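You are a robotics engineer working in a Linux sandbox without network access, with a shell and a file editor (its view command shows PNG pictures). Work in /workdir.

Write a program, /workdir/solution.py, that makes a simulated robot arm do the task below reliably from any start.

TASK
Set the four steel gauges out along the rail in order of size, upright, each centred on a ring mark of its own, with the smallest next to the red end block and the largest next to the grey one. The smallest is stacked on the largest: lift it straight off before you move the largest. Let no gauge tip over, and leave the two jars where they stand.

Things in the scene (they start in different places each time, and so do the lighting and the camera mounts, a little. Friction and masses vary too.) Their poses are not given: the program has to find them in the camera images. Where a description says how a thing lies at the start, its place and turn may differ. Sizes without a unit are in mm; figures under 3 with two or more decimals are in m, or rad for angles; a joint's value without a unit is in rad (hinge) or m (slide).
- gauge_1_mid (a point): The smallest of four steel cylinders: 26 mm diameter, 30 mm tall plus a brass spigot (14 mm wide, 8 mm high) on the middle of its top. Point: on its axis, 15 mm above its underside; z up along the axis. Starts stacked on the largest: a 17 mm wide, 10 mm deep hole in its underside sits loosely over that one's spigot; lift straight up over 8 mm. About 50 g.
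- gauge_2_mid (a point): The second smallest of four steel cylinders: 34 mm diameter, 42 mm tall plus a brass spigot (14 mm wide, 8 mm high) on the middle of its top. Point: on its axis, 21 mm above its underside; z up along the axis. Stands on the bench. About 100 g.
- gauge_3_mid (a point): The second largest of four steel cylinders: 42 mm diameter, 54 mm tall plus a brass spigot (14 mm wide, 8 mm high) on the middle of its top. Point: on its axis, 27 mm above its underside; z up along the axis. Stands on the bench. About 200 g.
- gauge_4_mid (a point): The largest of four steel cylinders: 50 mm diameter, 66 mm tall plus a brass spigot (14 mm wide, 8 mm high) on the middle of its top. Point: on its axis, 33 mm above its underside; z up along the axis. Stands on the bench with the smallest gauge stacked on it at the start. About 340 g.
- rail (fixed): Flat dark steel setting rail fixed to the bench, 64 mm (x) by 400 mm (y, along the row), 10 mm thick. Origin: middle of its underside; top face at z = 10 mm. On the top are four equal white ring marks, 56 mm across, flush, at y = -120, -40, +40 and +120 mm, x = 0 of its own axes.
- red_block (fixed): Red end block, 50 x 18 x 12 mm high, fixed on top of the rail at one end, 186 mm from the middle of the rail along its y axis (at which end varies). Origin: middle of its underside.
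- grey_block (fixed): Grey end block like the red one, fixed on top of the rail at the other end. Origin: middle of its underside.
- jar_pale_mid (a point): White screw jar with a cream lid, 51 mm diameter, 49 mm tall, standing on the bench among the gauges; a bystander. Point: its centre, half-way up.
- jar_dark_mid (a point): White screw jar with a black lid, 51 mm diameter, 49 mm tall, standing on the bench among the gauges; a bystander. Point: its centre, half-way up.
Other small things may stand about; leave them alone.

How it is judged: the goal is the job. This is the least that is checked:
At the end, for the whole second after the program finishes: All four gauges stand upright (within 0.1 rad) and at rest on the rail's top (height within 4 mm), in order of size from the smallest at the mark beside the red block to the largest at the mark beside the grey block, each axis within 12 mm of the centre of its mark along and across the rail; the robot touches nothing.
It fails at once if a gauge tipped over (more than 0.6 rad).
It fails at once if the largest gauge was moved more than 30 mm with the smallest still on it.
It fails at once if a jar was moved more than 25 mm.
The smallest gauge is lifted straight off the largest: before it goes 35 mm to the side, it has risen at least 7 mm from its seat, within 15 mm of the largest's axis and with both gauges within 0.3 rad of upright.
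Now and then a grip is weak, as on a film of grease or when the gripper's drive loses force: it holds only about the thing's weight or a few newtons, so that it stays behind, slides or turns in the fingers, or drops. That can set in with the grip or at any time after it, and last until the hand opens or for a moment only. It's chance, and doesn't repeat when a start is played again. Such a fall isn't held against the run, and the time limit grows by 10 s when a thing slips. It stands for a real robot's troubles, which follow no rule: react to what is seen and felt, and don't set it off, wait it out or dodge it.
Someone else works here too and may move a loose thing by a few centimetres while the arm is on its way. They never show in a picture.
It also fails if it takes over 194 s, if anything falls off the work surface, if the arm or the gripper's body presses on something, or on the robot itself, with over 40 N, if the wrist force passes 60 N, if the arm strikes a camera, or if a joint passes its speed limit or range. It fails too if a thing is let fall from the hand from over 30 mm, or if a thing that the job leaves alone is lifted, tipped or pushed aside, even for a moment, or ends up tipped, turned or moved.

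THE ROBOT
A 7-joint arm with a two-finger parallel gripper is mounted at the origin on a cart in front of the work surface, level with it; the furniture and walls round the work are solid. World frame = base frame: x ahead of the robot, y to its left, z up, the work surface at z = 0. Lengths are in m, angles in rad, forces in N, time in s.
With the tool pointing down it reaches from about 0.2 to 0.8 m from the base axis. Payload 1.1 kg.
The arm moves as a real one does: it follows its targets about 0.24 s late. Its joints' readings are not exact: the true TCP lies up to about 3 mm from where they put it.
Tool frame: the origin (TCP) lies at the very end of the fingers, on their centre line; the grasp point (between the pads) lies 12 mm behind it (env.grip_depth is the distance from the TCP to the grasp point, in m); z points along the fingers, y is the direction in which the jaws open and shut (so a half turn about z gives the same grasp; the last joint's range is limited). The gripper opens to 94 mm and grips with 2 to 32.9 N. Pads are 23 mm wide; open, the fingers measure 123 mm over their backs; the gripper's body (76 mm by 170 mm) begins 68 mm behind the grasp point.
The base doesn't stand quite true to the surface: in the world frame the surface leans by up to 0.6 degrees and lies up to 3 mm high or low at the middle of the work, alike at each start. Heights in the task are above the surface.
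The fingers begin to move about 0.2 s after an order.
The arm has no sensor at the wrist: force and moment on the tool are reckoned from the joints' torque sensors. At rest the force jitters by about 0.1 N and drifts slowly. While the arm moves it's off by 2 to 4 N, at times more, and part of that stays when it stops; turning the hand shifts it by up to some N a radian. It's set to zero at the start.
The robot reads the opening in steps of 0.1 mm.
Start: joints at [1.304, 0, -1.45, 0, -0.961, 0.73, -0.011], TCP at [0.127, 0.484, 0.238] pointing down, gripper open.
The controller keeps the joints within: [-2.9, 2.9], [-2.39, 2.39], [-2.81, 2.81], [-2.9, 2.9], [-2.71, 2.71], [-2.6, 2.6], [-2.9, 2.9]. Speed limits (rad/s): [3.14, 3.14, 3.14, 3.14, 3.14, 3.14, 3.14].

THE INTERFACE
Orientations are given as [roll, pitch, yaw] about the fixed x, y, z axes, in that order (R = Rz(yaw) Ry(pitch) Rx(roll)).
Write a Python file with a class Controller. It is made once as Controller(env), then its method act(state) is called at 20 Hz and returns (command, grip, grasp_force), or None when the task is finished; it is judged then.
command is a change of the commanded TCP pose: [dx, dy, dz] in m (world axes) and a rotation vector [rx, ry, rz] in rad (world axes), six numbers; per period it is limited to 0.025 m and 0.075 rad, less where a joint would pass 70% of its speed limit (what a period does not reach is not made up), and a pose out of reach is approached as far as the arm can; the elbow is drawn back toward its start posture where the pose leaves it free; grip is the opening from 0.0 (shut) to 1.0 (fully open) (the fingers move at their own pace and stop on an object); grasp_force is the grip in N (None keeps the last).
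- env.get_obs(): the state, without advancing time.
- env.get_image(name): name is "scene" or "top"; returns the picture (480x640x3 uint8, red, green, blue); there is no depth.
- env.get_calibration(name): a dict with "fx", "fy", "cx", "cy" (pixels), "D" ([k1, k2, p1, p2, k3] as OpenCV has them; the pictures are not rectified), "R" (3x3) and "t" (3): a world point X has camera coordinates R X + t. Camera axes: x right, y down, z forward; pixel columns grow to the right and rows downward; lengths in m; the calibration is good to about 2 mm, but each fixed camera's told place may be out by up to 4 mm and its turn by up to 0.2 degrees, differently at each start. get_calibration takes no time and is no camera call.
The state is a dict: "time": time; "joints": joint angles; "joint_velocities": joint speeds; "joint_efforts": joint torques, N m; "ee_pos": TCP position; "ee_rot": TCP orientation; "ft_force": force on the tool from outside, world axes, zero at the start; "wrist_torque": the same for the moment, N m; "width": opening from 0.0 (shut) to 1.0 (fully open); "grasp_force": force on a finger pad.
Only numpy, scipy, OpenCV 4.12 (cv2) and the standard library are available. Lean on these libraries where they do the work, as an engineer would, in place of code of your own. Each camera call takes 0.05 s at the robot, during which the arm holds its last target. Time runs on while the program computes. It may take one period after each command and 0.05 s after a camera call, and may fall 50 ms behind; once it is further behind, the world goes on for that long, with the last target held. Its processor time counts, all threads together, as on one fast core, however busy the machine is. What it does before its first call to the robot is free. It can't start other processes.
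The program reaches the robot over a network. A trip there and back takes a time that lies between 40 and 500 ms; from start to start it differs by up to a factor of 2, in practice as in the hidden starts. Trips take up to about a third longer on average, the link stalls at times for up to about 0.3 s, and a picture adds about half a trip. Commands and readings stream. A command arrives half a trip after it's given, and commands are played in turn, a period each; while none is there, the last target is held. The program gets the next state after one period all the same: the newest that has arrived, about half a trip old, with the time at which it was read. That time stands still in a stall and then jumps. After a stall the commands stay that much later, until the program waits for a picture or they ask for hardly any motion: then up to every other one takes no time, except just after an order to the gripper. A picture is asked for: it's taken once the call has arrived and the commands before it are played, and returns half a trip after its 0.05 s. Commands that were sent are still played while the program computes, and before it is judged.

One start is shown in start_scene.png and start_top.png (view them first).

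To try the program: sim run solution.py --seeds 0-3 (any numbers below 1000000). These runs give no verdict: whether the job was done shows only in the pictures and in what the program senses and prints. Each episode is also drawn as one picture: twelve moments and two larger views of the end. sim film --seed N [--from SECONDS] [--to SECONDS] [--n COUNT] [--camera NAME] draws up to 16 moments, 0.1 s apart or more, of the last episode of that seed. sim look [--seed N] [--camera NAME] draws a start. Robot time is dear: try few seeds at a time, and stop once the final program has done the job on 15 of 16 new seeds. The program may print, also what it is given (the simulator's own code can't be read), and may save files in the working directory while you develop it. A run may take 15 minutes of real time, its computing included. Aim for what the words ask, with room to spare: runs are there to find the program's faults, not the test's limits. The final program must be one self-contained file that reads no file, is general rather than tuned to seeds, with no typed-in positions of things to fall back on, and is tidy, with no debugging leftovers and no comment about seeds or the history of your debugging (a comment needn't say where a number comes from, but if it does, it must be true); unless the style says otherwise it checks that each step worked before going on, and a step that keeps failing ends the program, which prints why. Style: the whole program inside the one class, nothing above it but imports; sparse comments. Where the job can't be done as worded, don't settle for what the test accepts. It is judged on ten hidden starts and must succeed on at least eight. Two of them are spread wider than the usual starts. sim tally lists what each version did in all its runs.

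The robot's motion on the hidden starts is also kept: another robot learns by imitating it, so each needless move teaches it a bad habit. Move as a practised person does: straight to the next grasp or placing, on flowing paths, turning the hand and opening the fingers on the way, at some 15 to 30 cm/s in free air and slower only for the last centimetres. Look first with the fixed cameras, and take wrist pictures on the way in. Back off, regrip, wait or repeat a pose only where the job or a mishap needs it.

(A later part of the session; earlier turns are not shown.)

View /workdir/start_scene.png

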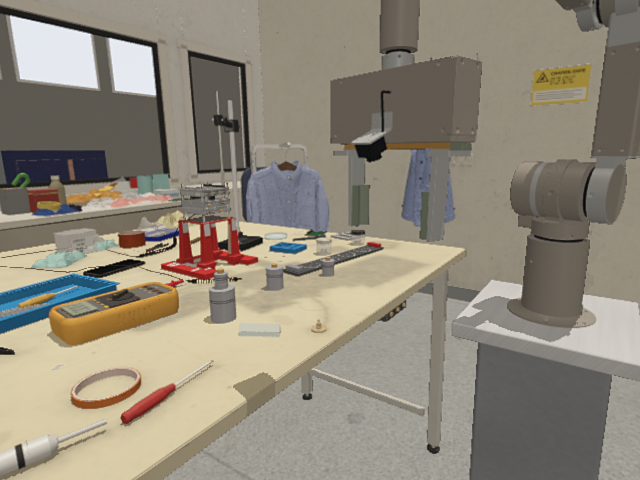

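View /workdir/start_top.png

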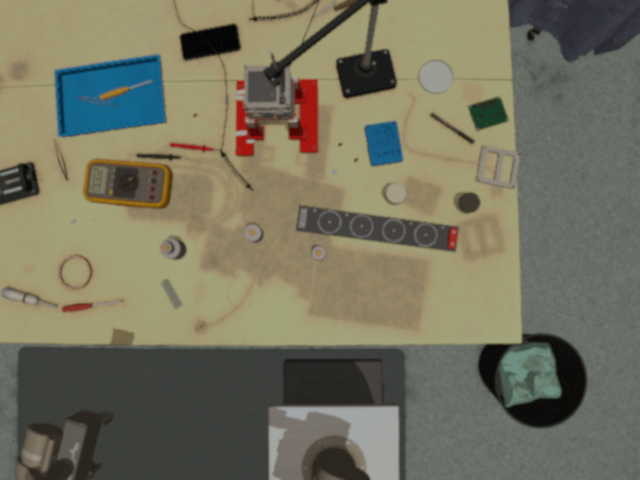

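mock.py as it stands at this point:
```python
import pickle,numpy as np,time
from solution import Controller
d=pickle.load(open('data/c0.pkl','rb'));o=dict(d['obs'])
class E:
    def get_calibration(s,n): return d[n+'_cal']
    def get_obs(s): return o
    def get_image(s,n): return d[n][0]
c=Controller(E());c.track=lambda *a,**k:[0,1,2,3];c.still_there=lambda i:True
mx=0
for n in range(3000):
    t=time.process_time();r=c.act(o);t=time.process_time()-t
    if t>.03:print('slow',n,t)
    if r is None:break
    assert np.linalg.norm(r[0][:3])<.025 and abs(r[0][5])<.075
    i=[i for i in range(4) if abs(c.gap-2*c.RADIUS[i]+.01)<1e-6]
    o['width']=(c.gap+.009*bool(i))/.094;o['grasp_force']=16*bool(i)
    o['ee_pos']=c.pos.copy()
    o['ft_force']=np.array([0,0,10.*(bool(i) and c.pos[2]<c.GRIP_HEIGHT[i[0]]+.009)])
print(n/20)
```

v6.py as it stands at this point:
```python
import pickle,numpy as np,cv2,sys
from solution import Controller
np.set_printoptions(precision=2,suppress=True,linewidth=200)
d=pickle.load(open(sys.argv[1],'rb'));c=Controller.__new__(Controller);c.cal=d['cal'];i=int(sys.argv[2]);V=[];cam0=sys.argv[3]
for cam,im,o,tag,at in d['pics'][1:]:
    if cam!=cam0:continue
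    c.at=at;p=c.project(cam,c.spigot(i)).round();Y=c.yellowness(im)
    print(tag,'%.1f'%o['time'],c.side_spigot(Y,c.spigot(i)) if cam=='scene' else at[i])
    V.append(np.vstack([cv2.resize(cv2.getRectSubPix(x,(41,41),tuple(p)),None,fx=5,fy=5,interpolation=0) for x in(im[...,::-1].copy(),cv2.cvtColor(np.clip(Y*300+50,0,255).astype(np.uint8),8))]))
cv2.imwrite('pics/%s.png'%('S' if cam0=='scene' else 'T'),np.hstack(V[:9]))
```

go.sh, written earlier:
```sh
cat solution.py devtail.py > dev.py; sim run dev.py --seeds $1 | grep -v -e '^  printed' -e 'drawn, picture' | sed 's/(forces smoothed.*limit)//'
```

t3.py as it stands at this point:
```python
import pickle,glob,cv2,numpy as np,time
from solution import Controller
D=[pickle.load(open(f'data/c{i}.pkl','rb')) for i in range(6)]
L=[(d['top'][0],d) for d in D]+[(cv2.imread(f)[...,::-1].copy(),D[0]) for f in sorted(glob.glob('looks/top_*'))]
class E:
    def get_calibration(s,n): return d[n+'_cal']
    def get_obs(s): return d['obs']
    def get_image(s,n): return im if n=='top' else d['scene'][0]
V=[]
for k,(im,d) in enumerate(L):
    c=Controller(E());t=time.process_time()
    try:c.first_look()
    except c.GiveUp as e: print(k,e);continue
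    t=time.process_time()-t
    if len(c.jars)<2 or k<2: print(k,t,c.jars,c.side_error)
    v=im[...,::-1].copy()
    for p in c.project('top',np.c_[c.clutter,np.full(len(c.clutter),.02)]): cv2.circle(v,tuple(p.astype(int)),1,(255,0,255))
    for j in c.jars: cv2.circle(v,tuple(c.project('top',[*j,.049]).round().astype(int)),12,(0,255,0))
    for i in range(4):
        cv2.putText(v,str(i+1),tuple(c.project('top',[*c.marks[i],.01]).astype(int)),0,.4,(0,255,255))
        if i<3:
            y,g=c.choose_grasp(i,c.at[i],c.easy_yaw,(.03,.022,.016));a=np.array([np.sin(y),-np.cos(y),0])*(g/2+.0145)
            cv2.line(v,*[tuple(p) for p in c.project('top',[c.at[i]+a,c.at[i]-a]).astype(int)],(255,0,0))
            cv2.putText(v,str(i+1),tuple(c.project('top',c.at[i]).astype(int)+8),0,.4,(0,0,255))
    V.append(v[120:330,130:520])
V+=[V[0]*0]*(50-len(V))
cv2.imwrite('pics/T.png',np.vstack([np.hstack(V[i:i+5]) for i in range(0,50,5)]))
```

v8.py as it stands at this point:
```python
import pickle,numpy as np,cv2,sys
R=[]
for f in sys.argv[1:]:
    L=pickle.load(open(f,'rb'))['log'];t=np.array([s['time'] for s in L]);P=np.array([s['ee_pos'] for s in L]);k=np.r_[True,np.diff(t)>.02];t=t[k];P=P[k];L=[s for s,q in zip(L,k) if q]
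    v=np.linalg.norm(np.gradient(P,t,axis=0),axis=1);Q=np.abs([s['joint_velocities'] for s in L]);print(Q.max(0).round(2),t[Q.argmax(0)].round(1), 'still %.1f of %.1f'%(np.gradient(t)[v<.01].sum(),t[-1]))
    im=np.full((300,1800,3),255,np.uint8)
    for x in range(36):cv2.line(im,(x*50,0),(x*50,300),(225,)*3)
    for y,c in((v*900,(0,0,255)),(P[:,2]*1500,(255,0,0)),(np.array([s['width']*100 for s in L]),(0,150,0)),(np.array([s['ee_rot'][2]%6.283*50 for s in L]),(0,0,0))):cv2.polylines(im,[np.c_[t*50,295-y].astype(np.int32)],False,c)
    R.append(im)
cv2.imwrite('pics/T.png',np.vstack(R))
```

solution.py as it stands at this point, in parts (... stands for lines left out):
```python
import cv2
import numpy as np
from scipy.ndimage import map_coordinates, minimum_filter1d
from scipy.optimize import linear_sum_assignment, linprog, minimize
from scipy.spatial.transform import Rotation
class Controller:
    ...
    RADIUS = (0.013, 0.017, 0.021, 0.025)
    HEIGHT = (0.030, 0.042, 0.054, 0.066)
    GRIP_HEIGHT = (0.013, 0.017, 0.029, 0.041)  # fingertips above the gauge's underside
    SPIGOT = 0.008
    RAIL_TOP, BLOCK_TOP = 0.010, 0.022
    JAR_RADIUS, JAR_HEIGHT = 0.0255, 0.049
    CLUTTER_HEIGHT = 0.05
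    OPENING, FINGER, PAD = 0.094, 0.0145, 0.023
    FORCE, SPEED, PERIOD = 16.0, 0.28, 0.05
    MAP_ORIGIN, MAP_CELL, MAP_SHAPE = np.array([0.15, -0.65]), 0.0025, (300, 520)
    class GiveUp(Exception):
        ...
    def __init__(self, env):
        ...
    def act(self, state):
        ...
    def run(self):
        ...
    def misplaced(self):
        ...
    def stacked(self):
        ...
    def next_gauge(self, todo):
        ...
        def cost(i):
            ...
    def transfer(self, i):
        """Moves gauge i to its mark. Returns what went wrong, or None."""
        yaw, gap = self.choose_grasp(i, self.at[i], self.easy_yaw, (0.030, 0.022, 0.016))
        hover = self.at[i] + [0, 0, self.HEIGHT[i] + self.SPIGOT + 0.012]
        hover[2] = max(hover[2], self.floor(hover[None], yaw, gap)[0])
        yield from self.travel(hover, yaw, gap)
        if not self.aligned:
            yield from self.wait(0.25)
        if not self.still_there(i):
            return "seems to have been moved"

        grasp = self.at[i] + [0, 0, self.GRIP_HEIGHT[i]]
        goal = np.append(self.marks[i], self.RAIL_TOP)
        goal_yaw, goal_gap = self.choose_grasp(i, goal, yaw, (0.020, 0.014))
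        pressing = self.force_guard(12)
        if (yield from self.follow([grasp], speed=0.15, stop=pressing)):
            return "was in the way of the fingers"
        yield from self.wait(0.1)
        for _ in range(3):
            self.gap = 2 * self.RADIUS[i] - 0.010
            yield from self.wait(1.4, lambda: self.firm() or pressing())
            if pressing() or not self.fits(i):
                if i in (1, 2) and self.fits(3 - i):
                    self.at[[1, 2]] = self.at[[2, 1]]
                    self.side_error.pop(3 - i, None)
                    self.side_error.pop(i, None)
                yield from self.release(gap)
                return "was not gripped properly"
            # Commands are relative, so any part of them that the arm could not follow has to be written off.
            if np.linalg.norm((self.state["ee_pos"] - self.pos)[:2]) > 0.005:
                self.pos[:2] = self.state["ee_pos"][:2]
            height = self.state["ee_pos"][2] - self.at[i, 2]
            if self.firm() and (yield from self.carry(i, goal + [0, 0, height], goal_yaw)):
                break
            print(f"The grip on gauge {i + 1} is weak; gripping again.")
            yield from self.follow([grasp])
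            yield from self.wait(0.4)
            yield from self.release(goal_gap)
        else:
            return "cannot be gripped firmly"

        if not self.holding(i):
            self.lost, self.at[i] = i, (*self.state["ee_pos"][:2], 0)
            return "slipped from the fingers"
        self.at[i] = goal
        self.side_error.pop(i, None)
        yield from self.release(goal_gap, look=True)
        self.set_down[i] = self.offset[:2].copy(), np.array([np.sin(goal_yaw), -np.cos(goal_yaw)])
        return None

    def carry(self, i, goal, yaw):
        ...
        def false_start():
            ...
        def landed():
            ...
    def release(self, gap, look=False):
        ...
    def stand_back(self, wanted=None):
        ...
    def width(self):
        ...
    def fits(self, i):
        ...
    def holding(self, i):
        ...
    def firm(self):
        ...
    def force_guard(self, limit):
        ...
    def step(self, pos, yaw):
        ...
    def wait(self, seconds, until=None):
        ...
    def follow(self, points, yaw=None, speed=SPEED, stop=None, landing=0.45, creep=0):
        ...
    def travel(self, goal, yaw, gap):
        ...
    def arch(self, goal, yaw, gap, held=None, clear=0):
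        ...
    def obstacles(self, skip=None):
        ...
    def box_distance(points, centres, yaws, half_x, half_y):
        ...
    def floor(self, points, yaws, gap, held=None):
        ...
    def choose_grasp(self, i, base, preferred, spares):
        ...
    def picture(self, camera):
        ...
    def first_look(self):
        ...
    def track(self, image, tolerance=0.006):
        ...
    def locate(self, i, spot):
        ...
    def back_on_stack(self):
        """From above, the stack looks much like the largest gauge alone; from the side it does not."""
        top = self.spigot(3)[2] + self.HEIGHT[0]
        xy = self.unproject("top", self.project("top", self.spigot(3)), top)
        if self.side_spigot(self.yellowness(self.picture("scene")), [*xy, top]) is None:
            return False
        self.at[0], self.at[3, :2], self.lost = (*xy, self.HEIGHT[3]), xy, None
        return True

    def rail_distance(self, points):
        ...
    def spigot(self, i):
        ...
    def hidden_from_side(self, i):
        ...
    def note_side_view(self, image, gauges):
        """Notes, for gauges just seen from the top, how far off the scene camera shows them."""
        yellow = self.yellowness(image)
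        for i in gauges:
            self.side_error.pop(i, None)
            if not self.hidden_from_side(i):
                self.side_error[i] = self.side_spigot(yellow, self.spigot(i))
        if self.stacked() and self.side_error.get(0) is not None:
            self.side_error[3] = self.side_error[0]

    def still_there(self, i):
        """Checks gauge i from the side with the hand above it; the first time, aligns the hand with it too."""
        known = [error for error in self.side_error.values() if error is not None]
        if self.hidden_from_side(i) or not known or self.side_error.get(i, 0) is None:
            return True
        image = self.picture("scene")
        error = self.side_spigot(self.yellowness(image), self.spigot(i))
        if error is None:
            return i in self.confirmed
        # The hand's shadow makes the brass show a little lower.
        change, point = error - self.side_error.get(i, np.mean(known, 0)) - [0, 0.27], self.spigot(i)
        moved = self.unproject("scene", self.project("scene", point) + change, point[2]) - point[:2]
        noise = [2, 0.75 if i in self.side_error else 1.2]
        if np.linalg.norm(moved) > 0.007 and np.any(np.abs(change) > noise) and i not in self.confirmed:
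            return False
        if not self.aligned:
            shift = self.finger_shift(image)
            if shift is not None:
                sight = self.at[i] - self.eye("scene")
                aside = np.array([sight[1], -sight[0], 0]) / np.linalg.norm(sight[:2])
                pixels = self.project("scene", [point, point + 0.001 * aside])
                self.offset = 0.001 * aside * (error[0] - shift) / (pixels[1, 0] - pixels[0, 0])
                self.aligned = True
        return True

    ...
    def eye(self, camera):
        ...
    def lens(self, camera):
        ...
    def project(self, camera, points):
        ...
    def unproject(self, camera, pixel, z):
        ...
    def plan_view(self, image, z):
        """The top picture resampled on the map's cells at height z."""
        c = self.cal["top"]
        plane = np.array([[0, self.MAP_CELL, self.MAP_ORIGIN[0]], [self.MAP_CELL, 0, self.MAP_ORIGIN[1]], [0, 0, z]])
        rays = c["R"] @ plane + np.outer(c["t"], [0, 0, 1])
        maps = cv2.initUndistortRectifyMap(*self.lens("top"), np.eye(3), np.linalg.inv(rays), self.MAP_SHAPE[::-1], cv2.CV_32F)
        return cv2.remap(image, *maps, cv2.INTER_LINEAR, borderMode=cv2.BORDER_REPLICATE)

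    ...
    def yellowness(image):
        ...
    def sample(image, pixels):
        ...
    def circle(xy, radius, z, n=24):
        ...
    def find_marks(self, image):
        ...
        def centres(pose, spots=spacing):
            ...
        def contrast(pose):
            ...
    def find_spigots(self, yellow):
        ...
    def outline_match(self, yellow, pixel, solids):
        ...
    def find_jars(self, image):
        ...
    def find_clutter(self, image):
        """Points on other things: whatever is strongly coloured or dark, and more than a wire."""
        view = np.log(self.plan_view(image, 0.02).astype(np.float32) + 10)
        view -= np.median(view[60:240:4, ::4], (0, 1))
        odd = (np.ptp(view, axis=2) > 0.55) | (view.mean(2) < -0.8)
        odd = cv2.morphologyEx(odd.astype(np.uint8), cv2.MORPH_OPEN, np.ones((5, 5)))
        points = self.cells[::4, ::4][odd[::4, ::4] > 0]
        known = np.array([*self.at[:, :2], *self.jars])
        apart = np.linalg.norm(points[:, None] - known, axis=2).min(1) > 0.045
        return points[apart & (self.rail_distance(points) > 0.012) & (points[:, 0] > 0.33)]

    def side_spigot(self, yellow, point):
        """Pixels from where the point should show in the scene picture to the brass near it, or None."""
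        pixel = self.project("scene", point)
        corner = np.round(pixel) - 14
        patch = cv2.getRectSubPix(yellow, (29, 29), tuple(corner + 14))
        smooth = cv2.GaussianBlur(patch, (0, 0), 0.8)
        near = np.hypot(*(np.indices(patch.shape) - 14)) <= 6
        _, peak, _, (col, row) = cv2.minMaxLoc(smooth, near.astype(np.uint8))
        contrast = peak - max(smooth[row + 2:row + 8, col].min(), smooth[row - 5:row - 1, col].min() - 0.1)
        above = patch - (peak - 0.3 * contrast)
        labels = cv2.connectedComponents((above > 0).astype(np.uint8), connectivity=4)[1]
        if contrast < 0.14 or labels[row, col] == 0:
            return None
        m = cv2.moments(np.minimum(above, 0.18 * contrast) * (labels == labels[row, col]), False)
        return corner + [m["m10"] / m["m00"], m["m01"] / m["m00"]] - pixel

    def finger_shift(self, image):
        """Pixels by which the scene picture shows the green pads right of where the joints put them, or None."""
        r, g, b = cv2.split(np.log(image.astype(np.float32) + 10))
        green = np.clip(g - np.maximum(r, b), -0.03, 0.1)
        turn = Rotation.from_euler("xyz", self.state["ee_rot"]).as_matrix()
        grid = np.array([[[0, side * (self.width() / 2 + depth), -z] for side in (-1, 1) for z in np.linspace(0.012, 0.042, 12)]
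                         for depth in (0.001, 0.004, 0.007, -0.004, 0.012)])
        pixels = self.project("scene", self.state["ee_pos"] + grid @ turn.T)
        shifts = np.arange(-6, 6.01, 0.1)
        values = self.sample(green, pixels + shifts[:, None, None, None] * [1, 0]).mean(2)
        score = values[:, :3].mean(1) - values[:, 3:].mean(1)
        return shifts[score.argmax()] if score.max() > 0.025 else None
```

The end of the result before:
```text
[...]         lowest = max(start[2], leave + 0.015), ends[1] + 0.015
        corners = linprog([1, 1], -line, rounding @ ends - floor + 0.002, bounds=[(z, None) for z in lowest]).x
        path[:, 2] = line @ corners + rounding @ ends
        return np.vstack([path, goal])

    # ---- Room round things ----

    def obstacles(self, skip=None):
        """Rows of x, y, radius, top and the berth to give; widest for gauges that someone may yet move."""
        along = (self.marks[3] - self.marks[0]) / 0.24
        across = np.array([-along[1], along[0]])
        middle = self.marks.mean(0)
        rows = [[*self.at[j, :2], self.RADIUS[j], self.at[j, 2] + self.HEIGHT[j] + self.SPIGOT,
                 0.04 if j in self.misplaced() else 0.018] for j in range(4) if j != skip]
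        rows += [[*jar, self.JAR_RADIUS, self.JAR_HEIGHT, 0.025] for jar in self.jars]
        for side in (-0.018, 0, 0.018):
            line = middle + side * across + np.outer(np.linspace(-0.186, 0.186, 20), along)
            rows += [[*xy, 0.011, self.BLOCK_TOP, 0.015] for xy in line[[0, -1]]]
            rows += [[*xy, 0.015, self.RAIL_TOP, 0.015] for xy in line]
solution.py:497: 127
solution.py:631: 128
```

```bash
cd /workdir; python3 - <<'E'
s=open('solution.py').read()
def rep(a,b):
    global s
    assert s.count(a)==1,a
    s=s.replace(a,b)
rep("self.wait(1.4,","self.wait(1.8,")
rep('''        points = self.cells[::4, ::4][odd[::4, ::4] > 0]
''','''        labels = cv2.connectedComponents(odd)[1]
        # What reaches the map's near edge is the cart or on the floor.
        on_bench = (odd > 0) & ~np.isin(labels, labels[0])
        points = self.cells[::4, ::4][on_bench[::4, ::4]]
''')
rep(" & (points[:, 0] > 0.33)]","]")
rep('''        maps = cv2.initUndistortRectifyMap(*self.lens("top"), np.eye(3), np.linalg.inv(rays), self.MAP_SHAPE[::-1], cv2.CV_32F)
''','''        maps = cv2.initUndistortRectifyMap(*self.lens("top"), np.eye(3), np.linalg.inv(rays),
                                           self.MAP_SHAPE[::-1], cv2.CV_32F)
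''')
rep('''[[[0, side * (self.width() / 2 + depth), -z] for side in (-1, 1) for z in np.linspace(0.012, 0.042, 12)]
''','''[[[0, side * (self.width() / 2 + depth), -z]
                          for side in (-1, 1) for z in np.linspace(0.012, 0.042, 12)]
''')
open('solution.py','w').write(s)
E
sed -i 's/    V.append(v\[120/    near=c.clutter[c.clutter[:,0]<.55]\n    if len(near):print(k,len(near),near.min(0),near.max(0))\n&/' t3.py; python3 t3.py | head -30; python3 mock.py
```

```text
0 0.1915304120000001 [array([0.6225, 0.1525]), array([0.58  , 0.2875])] {0: array([2.67862465, 1.41899339]), 1: array([2.73248274, 0.69440106]), 2: array([2.42604309, 1.89125493]), 3: array([2.67862465, 1.41899339])}
0 230 [ 0.17 -0.41] [0.4  0.63]
1 0.124338367 [array([ 0.5725, -0.325 ]), array([ 0.6075, -0.155 ])] {0: array([-0.0392873 ,  1.18126569]), 1: array([0.31041186, 0.61046934]), 2: array([-0.11193992,  1.05036128]), 3: array([-0.0392873 ,  1.18126569])}
1 201 [ 0.16 -0.41] [0.39 0.64]
2 230 [ 0.17 -0.42] [0.3 0.1]
3 322 [ 0.16 -0.42] [0.29 0.12]
4 223 [ 0.16 -0.41] [0.29 0.1 ]
5 289 [ 0.16 -0.42] [0.4  0.64]
6 54 [ 0.19 -0.38] [0.33 0.14]
7 3 [0.38 0.63] [0.39 0.64]
8 235 [ 0.17 -0.39] [0.3  0.15]
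9 141 [ 0.2  -0.41] [0.33 0.11]
10 64 [ 0.17 -0.42] [ 0.3  -0.35]
11 226 [ 0.17 -0.42] [0.31 0.12]
12 239 [ 0.19 -0.41] [0.41 0.64]
13 51 [ 0.22 -0.4 ] [ 0.33 -0.34]
14 255 [ 0.18 -0.42] [0.31 0.09]
15 259 [ 0.18 -0.41] [0.32 0.13]
16 167 [ 0.18 -0.38] [0.32 0.14]
17 190 [ 0.16 -0.38] [0.28 0.15]
18 284 [ 0.16 -0.4 ] [0.4  0.64]
19 272 [ 0.19 -0.37] [0.31 0.16]
20 269 [ 0.19 -0.41] [0.42 0.64]
21 224 [ 0.19 -0.37] [0.31 0.13]
22 260 [ 0.17 -0.4 ] [0.3  0.11]
23 184 [ 0.19 -0.38] [0.32 0.16]
24 231 [ 0.18 -0.39] [0.32 0.15]
25 285 [ 0.16 -0.4 ] [0.29 0.13]
26 181 [ 0.17 -0.4 ] [0.32 0.63]
27 224 [ 0.18 -0.39] [0.41 0.64]
slow 0 0.157891228
All four gauges stand on their marks, within 0.0 mm.
37.95
```

```bash
cd /workdir; python3 - <<'E'
s=open('solution.py').read()
a=s.index("        labels = cv2.connectedComponents(odd)");b=s.index("        known = np.array([*self.at")
s=s[:a]+'''        points = self.cells[::4, ::4][odd[::4, ::4] > 0]
        # The hand stays high on the robot's side of the work, where the cart and the floor are.
        points = points[points[:, 0] > min(self.at[:, 0].min(), self.marks[:, 0].min()) - 0.05]
'''+s[b:]
open('solution.py','w').write(s)
E
python3 mock.py && sim run solution.py --seeds 100-107 | grep -v -e '^  printed' -e 'drawn, picture' | sed 's/(forces smoothed.*limit)//'
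```

```text
slow 0 0.16029459999999995
All four gauges stand on their marks, within 0.0 mm.
37.95
seed 100: ran (31.4 s, 0.17 s of it while the program computed)
  peaks : {'wrist_N': 9.19, 'joint_speed': 0.27}
    All four gauges stand on their marks, within 1.4 mm.
seed 101: ran (30.92 s, 0.23 s of it while the program computed)
  peaks : {'wrist_N': 10.68, 'joint_speed': 0.26}
    All four gauges stand on their marks, within 2.2 mm.
seed 102: ran (31.75 s, 0.21 s of it while the program computed)
  peaks : {'wrist_N': 19.27, 'joint_speed': 0.25}; upsets: ['gauge_2 was moved 26 mm at 2.9 s']
    The grip on gauge 1 is weak; gripping again.
    All four gauges stand on their marks, within 3.0 mm.
seed 103: ran (44.33 s, 0.18 s of it while the program computed)
  peaks : {'wrist_N': 12.37, 'joint_speed': 0.27}; upsets: ['gauge_2 was moved 18 mm at 30.6 s']
    Gauge 4 seems to have been moved; looking again.
    Gauge 3 seems to have been moved; looking again.
    Gauge 2 seems to have been moved; looking again.
    All four gauges stand on their marks, within 5.7 mm.
seed 104: ran (34.63 s, 0.12 s of it while the program computed)
  peaks : {'wrist_N': 12.16, 'joint_speed': 0.28}
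    All four gauges stand on their marks, within 1.5 mm.
seed 105: ran (31.87 s, 0.18 s of it while the program computed)
  peaks : {'wrist_N': 11.46, 'joint_speed': 0.27}; upsets: ['gauge_2 was moved 29 mm at 13.0 s']
    All four gauges stand on their marks, within 3.4 mm.
seed 106: ran (33.98 s, 0.17 s of it while the program computed)
  peaks : {'wrist_N': 9.75, 'joint_speed': 0.26}
    The grip on gauge 3 is weak; gripping again.
    All four gauges stand on their marks, within 2.4 mm.
seed 107: ran (32.84 s, 0.19 s of it while the program computed)
  peaks : {'wrist_N': 11.38, 'joint_speed': 0.27}
    All four gauges stand on their marks, within 2.8 mm.
8 run
```

```bash
cd /workdir; bash go.sh 103 | tee o.txt; f=$(grep -o 'data/r_.*pkl' o.txt); python3 v6.py $f 2 scene; cp pics/S.png pics/S2.png; python3 v6.py $f 3 scene; python3 -c "
import cv2,numpy as np;cv2.imwrite('pics/S.png',np.vstack([cv2.imread('pics/S2.png'),cv2.imread('pics/S.png')]))"
```

View /workdir/pics/S.png

```text
seed 103: ran (50.2 s, 0.23 s of it while the program computed)
  peaks : {'wrist_N': 10.74, 'joint_speed': 0.27}; upsets: ['gauge_2 was moved 18 mm at 36.4 s']
    data/r_15664_66.pkl
    10.4 trouble 3 seems to have been moved
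    Gauge 4 seems to have been moved; looking again.
    16.4 trouble 3 slipped from the fingers
    Gauge 4 slipped from the fingers; looking again.
    26.9 trouble 2 seems to have been moved
    Gauge 3 seems to have been moved; looking again.
    37.5 trouble 1 seems to have been moved
    Gauge 2 seems to have been moved; looking again.
    39.3 MOVED 1 [580.27 348.54   0.  ] [ -0.41 -18.24   0.  ]
    All four gauges stand on their marks, within 5.7 mm.
    48.8 final err mm [5.3 2.1] [ 0.3 -0. ] [ 0.9 -0.4] [2.  0.1] offset [-4.55 -2.9 ] q7 -0.01 1.54
1 run
 0.7 [ 2.74 -1.49]
t3 10.4 [ 2.71 -1.45]
t3 12.4 [ 2.72 -1.49]
t3 14.2 [ 2.73 -1.45]
r3 18.6 [ 2.75 -1.49]
t3 20.2 [ 2.75 -1.49]
t2 26.9 [ 2.82 -0.35]
t2 28.8 [ 2.74 -1.49]
t2 30.4 [ 2.82 -0.45]
t1 37.5 [ 2.8 -0.1]
t1 39.6 [ 2.98 -0.01]
t1 41.1 [ 2.97 -0.01]
 0.7 None
t3 10.4 [ 1.59 -0.43]
t3 12.4 [ 2.55 -0.51]
t3 14.2 [ 2.49 -0.38]
r3 18.6 [ 2.45 -0.64]
t3 20.2 [2.48 0.34]
t2 26.9 [ 2.56 -0.11]
t2 28.8 [3.26 0.  ]
t2 30.4 [ 3.22 -0.04]
t1 37.5 [3.21 0.01]
t1 39.6 [ 3.29 -0.02]
t1 41.1 [ 3.32 -0.02]
```

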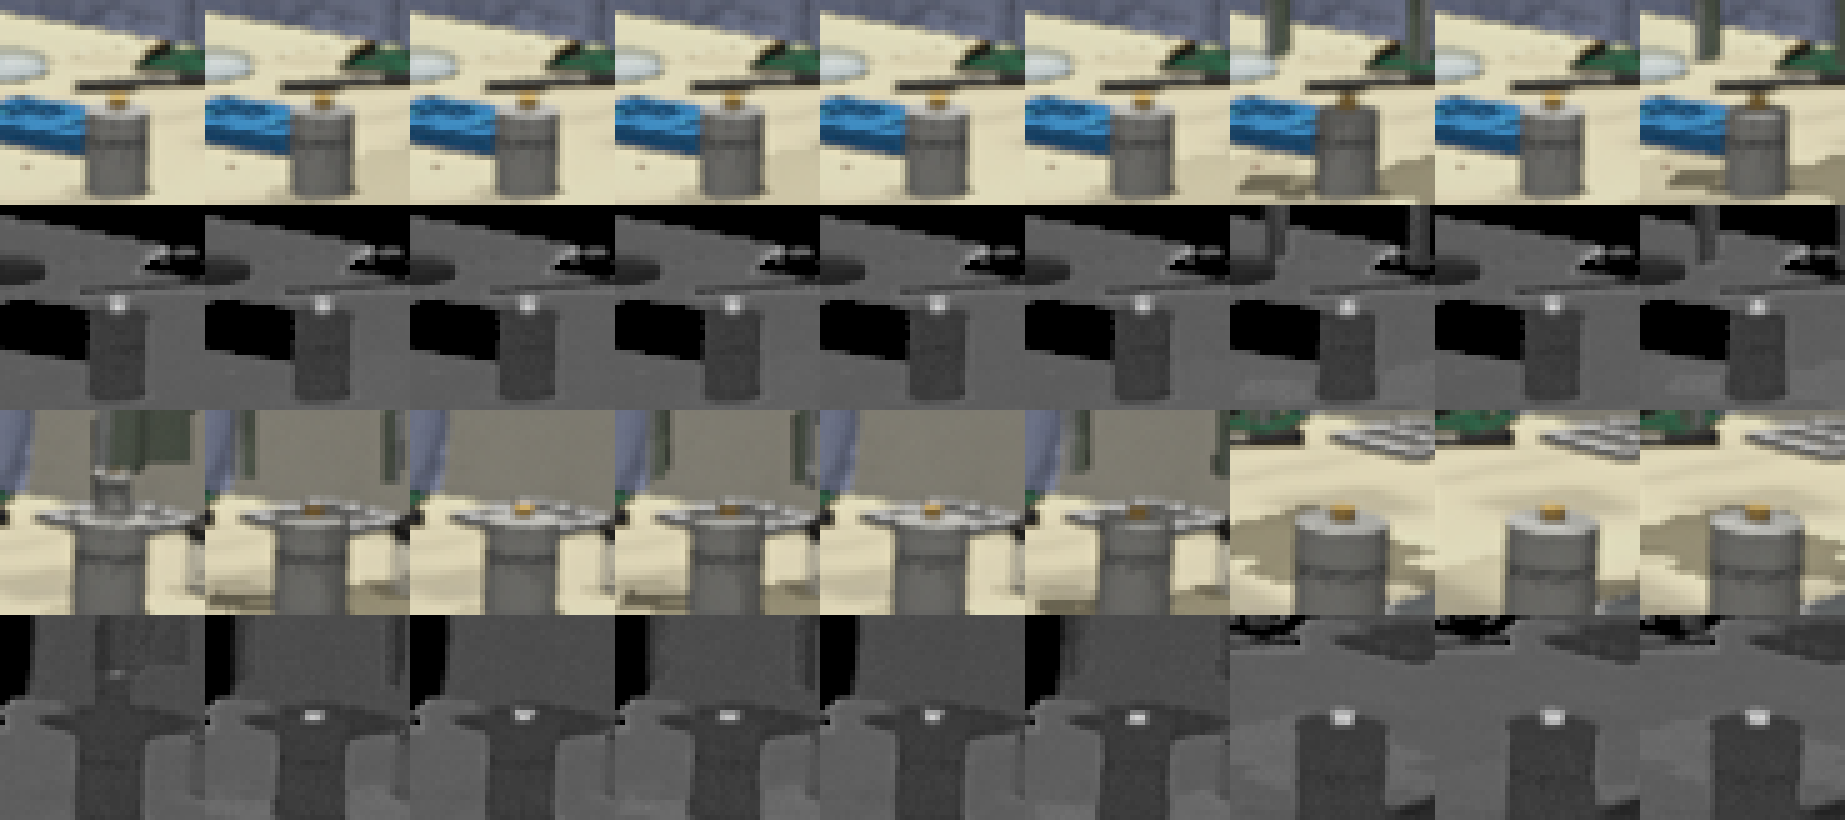

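```bash
cd /workdir; cat > v10.py <<'E'
import pickle,numpy as np,cv2,sys,glob
from solution import Controller
np.set_printoptions(precision=2,suppress=True,linewidth=220)
def fit(self,yellow,i,base,W,lo):
    top=base[2]+self.HEIGHT[i]
    corner=np.round(self.project('scene',[*base[:2],top]))-[28,16]
    model=np.zeros((4*64,4*57),np.float32)
    for radius,levels,value in((self.RADIUS[i],(base[2],top),-W),(.007,(top,top+self.SPIGOT),1)):
        p=self.project('scene',np.vstack([self.circle(base,radius,z) for z in levels]))
        cv2.fillConvexPoly(model,cv2.convexHull(np.round((p-corner+.375)*4).astype(np.int32)),value)
    k=cv2.GaussianBlur(model,(0,0),2)-cv2.GaussianBlur(model,(0,0),8)
    patch=cv2.resize(cv2.getRectSubPix(np.clip(yellow,lo,.55),(57+14,64+14),tuple(corner+[28,31.5])),None,fx=4,fy=4)
    _,peak,_,at=cv2.minMaxLoc(cv2.matchTemplate(patch,k,cv2.TM_CCORR))
    w=patch[at[1]:at[1]+256,at[0]:at[0]+228]
    return np.r_[np.array(at)/4-7,w[model==1].mean()-np.median(w[model<0])]
S=[]
for f in sorted(glob.glob('data/r_*')):
    d=pickle.load(open(f,'rb'));c=Controller.__new__(Controller);c.cal=d['cal'];P=[p for p in d['pics'] if p[0]=='scene']
    done=set()
    for cam,im,o,tag,at in P[1:]:
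        if tag[0]!='t' or tag in done:continue
        done.add(tag);i=int(tag[1]);at0=P[0][4]
        if np.linalg.norm(at[i]-at0[i])>.004 or (i==1 and '15664' in f):continue
        S.append((f,c,i,at0,at,c.yellowness(P[0][1]),c.yellowness(im)))
for W,lo in((.3,.05),(.6,.05),(1,.05),(.6,.12)):
    R=np.array([[i,*(fit(c,Y,i,at[i],W,lo)),*fit(c,Y0,i%3,at0[i%3],W,lo),*np.median([fit(c,Y0,j,at0[j],W,lo) for j in range(3)],0)] for f,c,i,at0,at,Y0,Y in S])
    print(W,lo,len(R),'contrast',np.sort(R[:,3])[:3],np.sort(R[:,6])[:4])
    for nm,m,ref in(('own',R[:,0]<3,4),('g4',(R[:,0]==3)&(R[:,6]>.14),4),('mean',R[:,0]<9,7)):
        m=m&(R[:,6]>.14);D=R[m,1:3]-R[m,ref:ref+2];print('  ',nm,'mean',D.mean(0),'std',D.std(0),'dv',np.sort(D[:,1])[[0,1,-2,-1]],'du',np.sort(D[:,0])[[0,-1]])
print('ghost stack',np.sort([fit(c,Y,0,at0[0],.6,.05)[2] for f,c,i,at0,at,Y0,Y in S if i==3]))
E
python3 v10.py
```

```text
0.3 0.05 72 contrast [0.13 0.16 0.17] [0.04 0.06 0.06 0.09]
   own mean [0.01 0.42] std [0.12 0.4 ] dv [0.   0.   0.75 2.75] du [-0.25  0.25]
   g4 mean [0.16 0.26] std [0.32 0.3 ] dv [-0.25 -0.25  0.75  0.75] du [-0.5  1. ]
   mean mean [0.01 0.31] std [0.33 0.46] dv [-1.   -0.75  1.25  1.5 ] du [-0.5   1.25]
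0.6 0.05 72 contrast [0.13 0.16 0.17] [0.04 0.06 0.06 0.09]
   own mean [0.02 0.42] std [0.11 0.39] dv [0.   0.   0.75 2.75] du [-0.25  0.25]
   g4 mean [0.1  0.28] std [0.27 0.32] dv [-0.25 -0.25  0.75  0.75] du [-0.5   0.75]
   mean mean [0.06 0.32] std [0.33 0.43] dv [-0.75 -0.75  1.25  1.25] du [-0.5   1.25]
1 0.05 72 contrast [0.13 0.16 0.17] [0.04 0.06 0.06 0.09]
   own mean [0.02 0.43] std [0.11 0.36] dv [0.  0.  1.  2.5] du [-0.25  0.25]
   g4 mean [0.13 0.31] std [0.31 0.28] dv [-0.25  0.    0.75  0.75] du [-0.5   0.75]
   mean mean [0.09 0.31] std [0.35 0.44] dv [-1.   -0.75  1.25  1.25] du [-0.5  1.5]
0.6 0.12 72 contrast [0.09 0.1  0.1 ] [0.01 0.02 0.02 0.02]
   own mean [-0.03  0.44] std [0.13 0.41] dv [0.   0.   0.75 2.5 ] du [-0.25  0.25]
   g4 mean [0.1  0.48] std [0.37 0.19] dv [0.25 0.25 0.75 0.75] du [-0.5  1. ]
   mean mean [0.04 0.24] std [0.38 0.5 ] dv [-1.   -1.    1.25  1.25] du [-0.5   1.25]
ghost stack [0.   0.02 0.03 0.04 0.04 0.04 0.05 0.05 0.05 0.06 0.07 0.08 0.11 0.11 0.12 0.13 0.13 0.15 0.15 0.21]
```

```bash
cd /workdir; cat > v11.py <<'E'
src=open('v10.py').read();exec(src[:src.index('for W,lo in')])
code=open('solution.py').read()
for a,b in((.3,.18),(.4,.2),(.45,.15),(.5,.25),(.4,.4)):
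    ns={};exec(code.replace('0.3 * contrast','%g * contrast'%a).replace('0.18 * contrast','%g * contrast'%b),ns);K=ns['Controller']
    def e(c,Y,i,at):
        k=K.__new__(K);k.cal=c.cal;k.at=at;r=k.side_spigot(Y,k.spigot(i));return np.full(2,np.nan) if r is None else r
    R=np.array([[i,*e(c,Y,i,at),*e(c,Y0,i%3,at0),*np.nanmean([e(c,Y0,j,at0) for j in range(3)],0)] for f,c,i,at0,at,Y0,Y in S])
    print(a,b,'none',np.isnan(R[:,1]).sum(),np.isnan(R[:,3]).sum(),'ghost',sum(np.isfinite(e(c,Y,0,at0)[0]) for f,c,i,at0,at,Y0,Y in S if i==3))
    for nm,ref in(('own',3),('mean',5)):
        D=R[:,1:3]-R[:,ref:ref+2];D=D[np.isfinite(D[:,0])];print('  ',nm,'mean',D.mean(0),'std',D.std(0),'dv',np.sort(D[:,1])[[0,1,-3,-2,-1]],'du',np.sort(D[:,0])[[0,-1]])
E
python3 v11.py
```

```text
0.3 0.18 none 0 5 ghost 1
   own mean [0.05 0.3 ] std [0.21 0.37] dv [-0.18 -0.18  0.87  1.15  2.4 ] du [-0.42  1.24]
   mean mean [0.   0.31] std [0.4 0.4] dv [-0.76 -0.71  0.89  1.25  1.35] du [-2.08  1.06]
0.4 0.2 none 0 5 ghost 1
   own mean [0.06 0.35] std [0.21 0.38] dv [-0.24 -0.22  0.94  1.02  2.48] du [-0.4   1.33]
   mean mean [0.01 0.36] std [0.39 0.41] dv [-0.73 -0.6   0.92  1.38  1.47] du [-1.84  1.13]
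0.45 0.15 none 0 5 ghost 1
   own mean [0.05 0.38] std [0.23 0.38] dv [-0.38 -0.22  0.95  0.96  2.48] du [-0.32  1.37]
   mean mean [0.   0.41] std [0.4  0.41] dv [-0.6  -0.44  1.06  1.42  1.54] du [-1.72  1.15]
0.5 0.25 none 0 5 ghost 1
   own mean [0.05 0.39] std [0.22 0.37] dv [-0.37 -0.16  0.91  0.94  2.49] du [-0.33  1.38]
   mean mean [-0.    0.41] std [0.39 0.41] dv [-0.6  -0.46  1.05  1.46  1.54] du [-1.77  1.13]
0.4 0.4 none 0 5 ghost 1
   own mean [0.05 0.31] std [0.19 0.35] dv [-0.2  -0.17  0.79  0.98  2.42] du [-0.34  1.18]
   mean mean [0.   0.32] std [0.39 0.39] dv [-0.66 -0.58  0.87  1.34  1.43] du [-1.97  1.08]
```

```bash
cd /workdir; python3 - <<'E'
s=open('solution.py').read()
def rep(a,b):
    global s
    assert s.count(a)==1,a
    s=s.replace(a,b)
rep("(peak - 0.3 * contrast)","(peak - 0.4 * contrast)")
rep("cv2.moments(np.minimum(above, 0.18 * contrast) * (labels == labels[row, col]), False)","cv2.moments(above * (labels == labels[row, col]))")
a=s.index("        for i in gauges:\n            self.side_error.pop");b=s.index("        image = self.picture(\"scene\")\n        error")
s=s[:a]+'''        for i in gauges:
            self.side_error.pop(i, None)
            error = None if self.hidden_from_side(i) else self.side_spigot(yellow, self.spigot(i))
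            if error is not None:
                self.side_error[i] = error
        if self.stacked() and 0 in self.side_error:
            self.side_error[3] = self.side_error[0]

    def still_there(self, i):
        """Checks gauge i from the side with the hand above it; the first time, aligns the hand with it too."""
        if self.hidden_from_side(i) or not self.side_error:
            return True
'''+s[b:]
rep('''        change, point = error - self.side_error.get(i, np.mean(known, 0)) - [0, 0.27], self.spigot(i)
''','''        expected = self.side_error.get(i, np.mean(list(self.side_error.values()), 0)) + [0, 0.3]
        change, point = error - expected, self.spigot(i)
''')
rep("noise = [2, 0.75 if i in self.side_error else 1.2]","noise = [2, 0.8] if i in self.side_error else [2.5, 1.3]")
open('solution.py','w').write(s)
E
cat > v12.py <<'E'
src=open('v10.py').read();exec(src[:src.index('for W,lo in')]);V=[]
def crop(c,Y,p): return cv2.resize(np.clip(cv2.getRectSubPix(Y,(41,41),tuple(c.project('scene',p).round()))*300+50,0,255).astype(np.uint8),None,fx=5,fy=5,interpolation=0)
for f,c,i,at0,at,Y0,Y in S:
    c.at=at;p=c.spigot(i);a=c.side_spigot(Y,p);c.at=at0;p0=c.spigot(i%3);b=c.side_spigot(Y0,p0)
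    if b is not None and abs(a-b)[1]>.9: print(f,i,a,b);V+=[crop(c,Y0,p0),crop(c,Y,p)]
    if i==3 and c.side_spigot(Y,c.spigot(0)) is not None: print('ghost',f,c.side_spigot(Y,c.spigot(0)));V+=[crop(c,Y,c.spigot(0))]
cv2.imwrite('pics/S.png',np.hstack(V))
E
python3 v12.py
```

View /workdir/pics/S.png

```text
data/r_33259_834.pkl 1 [2.11 0.99] [ 2.45 -1.39]
ghost data/r_706_602.pkl [-0.79  8.28]
```

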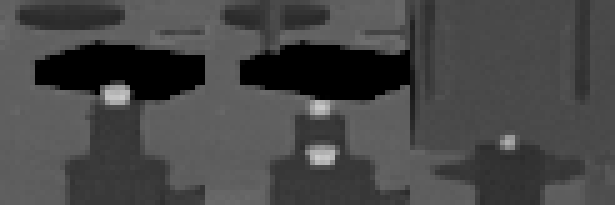

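```bash
cd /workdir; python3 - <<'E'
s=open('solution.py').read()
a='''        if self.side_spigot(self.yellowness(self.picture("scene")), [*xy, top]) is None:
'''
assert a in s
s=s.replace(a,'''        error = self.side_spigot(self.yellowness(self.picture("scene")), [*xy, top])
        if error is None or error[1] > 4:
''')
open('solution.py','w').write(s)
E
python3 mock.py && for r in 103,200-206 ; do sim run solution.py --seeds $r | grep -v -e '^  printed' -e 'drawn, picture' | sed 's/(forces smoothed.*limit)//'; done
```

```text
slow 0 0.20115357299999992
All four gauges stand on their marks, within 0.0 mm.
37.95
seed 103: ran (37.07 s, 0.17 s of it while the program computed)
  peaks : {'wrist_N': 10.69, 'joint_speed': 0.27}; upsets: ['gauge_2 was moved 18 mm at 23.2 s']
    Gauge 2 seems to have been moved; looking again.
    All four gauges stand on their marks, within 2.7 mm.
seed 200: ran (32.58 s, 0.15 s of it while the program computed)
  peaks : {'wrist_N': 10.34, 'joint_speed': 0.26}
    All four gauges stand on their marks, within 2.2 mm.
seed 201: ran (34.67 s, 0.18 s of it while the program computed)
  peaks : {'wrist_N': 10.88, 'joint_speed': 0.26}
    All four gauges stand on their marks, within 3.8 mm.
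seed 202: ran (31.88 s, 0.2 s of it while the program computed)
  peaks : {'wrist_N': 7.21, 'joint_speed': 0.31}
    All four gauges stand on their marks, within 3.4 mm.
seed 203: ran (31.77 s, 0.17 s of it while the program computed)
  peaks : {'wrist_N': 10.99, 'joint_speed': 0.26}; upsets: ['gauge_2 was moved 23 mm at 6.8 s']
    All four gauges stand on their marks, within 3.0 mm.
seed 204: ran (32.48 s, 0.15 s of it while the program computed)
  peaks : {'wrist_N': 11.24, 'joint_speed': 0.32}
    All four gauges stand on their marks, within 4.0 mm.
seed 205: ran (41.49 s, 0.18 s of it while the program computed)
  peaks : {'wrist_N': 10.94, 'joint_speed': 0.25}; upsets: ['gauge_2 was moved 21 mm at 9.4 s']
    Gauge 2 seems to have been moved; looking again.
    The grip on gauge 4 is weak; gripping again.
    The grip on gauge 3 is weak; gripping again.
    All four gauges stand on their marks, within 2.3 mm.
seed 206: ran (39.22 s, 0.2 s of it while the program computed)
  peaks : {'wrist_N': 12.03, 'joint_speed': 0.27}; upsets: ['gauge_2 was moved 22 mm at 25.0 s']
    Gauge 2 seems to have been moved; looking again.
    All four gauges stand on their marks, within 2.2 mm.
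8 run
```

```bash
cd /workdir; sim run solution.py --seeds 207-215 | grep -v -e '^  printed' -e 'drawn, picture' | sed 's/(forces smoothed.*limit)//'; python3 - <<'E'
import glob,cv2,numpy as np,os
V=[cv2.imread(max(glob.glob(f'pics/film_*_{s}.png'),key=os.path.getmtime)) for s in range(200,216)]
V=[cv2.resize(v[790:1000,130:490],None,fx=1.3,fy=1.3) for v in V]
cv2.imwrite('pics/T.png',np.vstack([np.hstack(V[i:i+4]) for i in range(0,16,4)]))
E
sim tally | tail -30
```

View /workdir/pics/T.png

```text
seed 207: ran (33.29 s, 0.19 s of it while the program computed)
  peaks : {'wrist_N': 7.54, 'joint_speed': 0.25}; upsets: ['gauge_2 was moved 16 mm at 16.9 s']
    All four gauges stand on their marks, within 1.7 mm.
seed 208: ran (32.85 s, 0.21 s of it while the program computed)
  peaks : {'wrist_N': 11.33, 'joint_speed': 0.26}
    All four gauges stand on their marks, within 2.1 mm.
seed 209: ran (41.62 s, 0.2 s of it while the program computed)
  peaks : {'wrist_N': 9.86, 'joint_speed': 0.36}
    Gauge 3 slipped from the fingers; looking again.
    All four gauges stand on their marks, within 7.2 mm.
seed 210: ran (34.07 s, 0.23 s of it while the program computed)
  peaks : {'wrist_N': 9.96, 'joint_speed': 0.26}; upsets: ['gauge_2 was moved 23 mm at 3.4 s']
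    All four gauges stand on their marks, within 2.9 mm.
seed 211: ran (38.36 s, 0.15 s of it while the program computed)
  peaks : {'wrist_N': 14.32, 'joint_speed': 0.26}; upsets: ['gauge_2 was moved 22 mm at 24.4 s']
    Gauge 2 seems to have been moved; looking again.
    All four gauges stand on their marks, within 3.6 mm.
seed 212: ran (34.18 s, 0.18 s of it while the program computed)
  peaks : {'wrist_N': 12.46, 'joint_speed': 0.26}
    All four gauges stand on their marks, within 1.7 mm.
seed 213: ran (32.89 s, 0.14 s of it while the program computed)
  peaks : {'wrist_N': 9.46, 'joint_speed': 0.26}
    All four gauges stand on their marks, within 1.7 mm.
seed 214: ran (33.42 s, 0.17 s of it while the program computed)
  peaks : {'wrist_N': 10.85, 'joint_speed': 0.28}; upsets: ['gauge_2 was moved 24 mm at 2.6 s']
    All four gauges stand on their marks, within 1.9 mm.
seed 215: ran (33.14 s, 0.17 s of it while the program computed)
  peaks : {'wrist_N': 17.61, 'joint_speed': 0.27}; upsets: ['gauge_2 was moved 25 mm at 8.2 s']
    All four gauges stand on their marks, within 4.0 mm.
9 run
version 1, cap.py: 6 runs, on seeds 0-5; peak wrist force 0 N, highest fall 0 mm, largest shift of a thing to be left alone 0 mm
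version 2, exp.py: 2 runs, on seeds 0-1; peak wrist force 38 N, highest fall 0 mm, largest shift of a thing to be left alone 0 mm
version 3, dev.py: 6 runs, on seeds 2-7; peak wrist force 0 N, highest fall 0 mm, largest shift of a thing to be left alone 0 mm
version 4, dev.py: 4 runs, on seeds 2-5; peak wrist force 38 N, highest fall 0 mm, largest shift of a thing to be left alone 0 mm
version 5, dev.py: 6 runs, on seeds 2,4,6-9; peak wrist force 16 N, highest fall 0 mm, largest shift of a thing to be left alone 0 mm
version 6, dev.py: 8 runs, on seeds 10-17; peak wrist force 15 N, highest fall 0 mm, largest shift of a thing to be left alone 0 mm
version 7, devf.py: 3 runs, on seeds 18-20; peak wrist force 10 N, highest fall 46 mm, largest shift of a thing to be left alone 0 mm
version 8, solution.py: 8 runs, on seeds 100-107; peak wrist force 19 N, highest fall 0 mm, largest shift of a thing to be left alone 0 mm
version 9, dev.py: 1 runs, on seeds 103; peak wrist force 11 N, highest fall 0 mm, largest shift of a thing to be left alone 0 mm
version 10, solution.py as it stands: 17 runs, on seeds 103,200-215; peak wrist force 18 N, highest fall 0 mm, largest shift of a thing to be left alone 0 mm
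```

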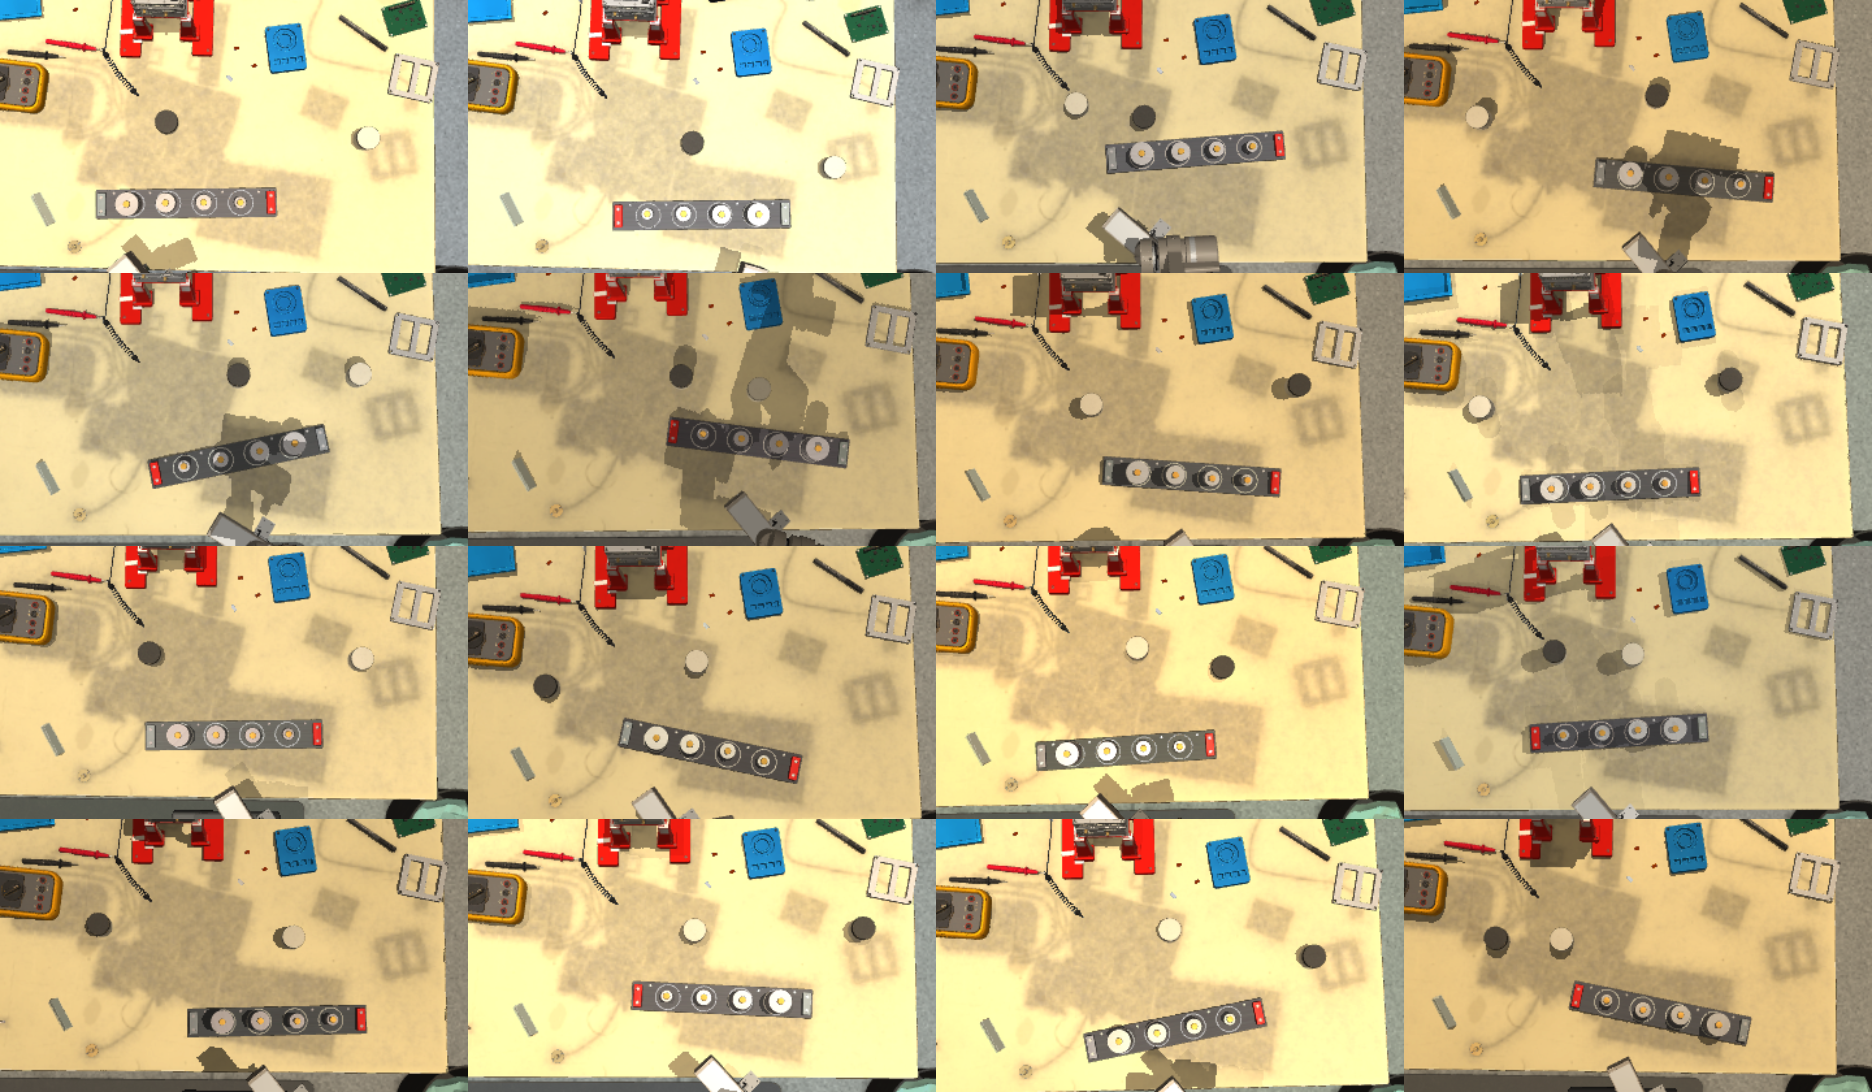

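```bash
cd /workdir; grep -n -i -E 'print|seed|open\(|pickle|dbg' solution.py; wc -l solution.py; mkdir -p dev; mv v*.py t[123].py cap.py exp.py per.py dev.py devf.py devtail.py faults.py mock.py lg.py go.sh o.txt data looks dev/; rm -rf __pycache__; ls
```

```text
48:            print("Giving up:", reason)
62:                    print(f"All four gauges stand on their marks, within {1000 * miss:.1f} mm.")
72:                print(f"Gauge {i + 1} {trouble}; looking again.")
131:            print(f"The grip on gauge {i + 1} is weak; gripping again.")
643 solution.py
dev
pics
solution.py
start_scene.png
start_top.png
```

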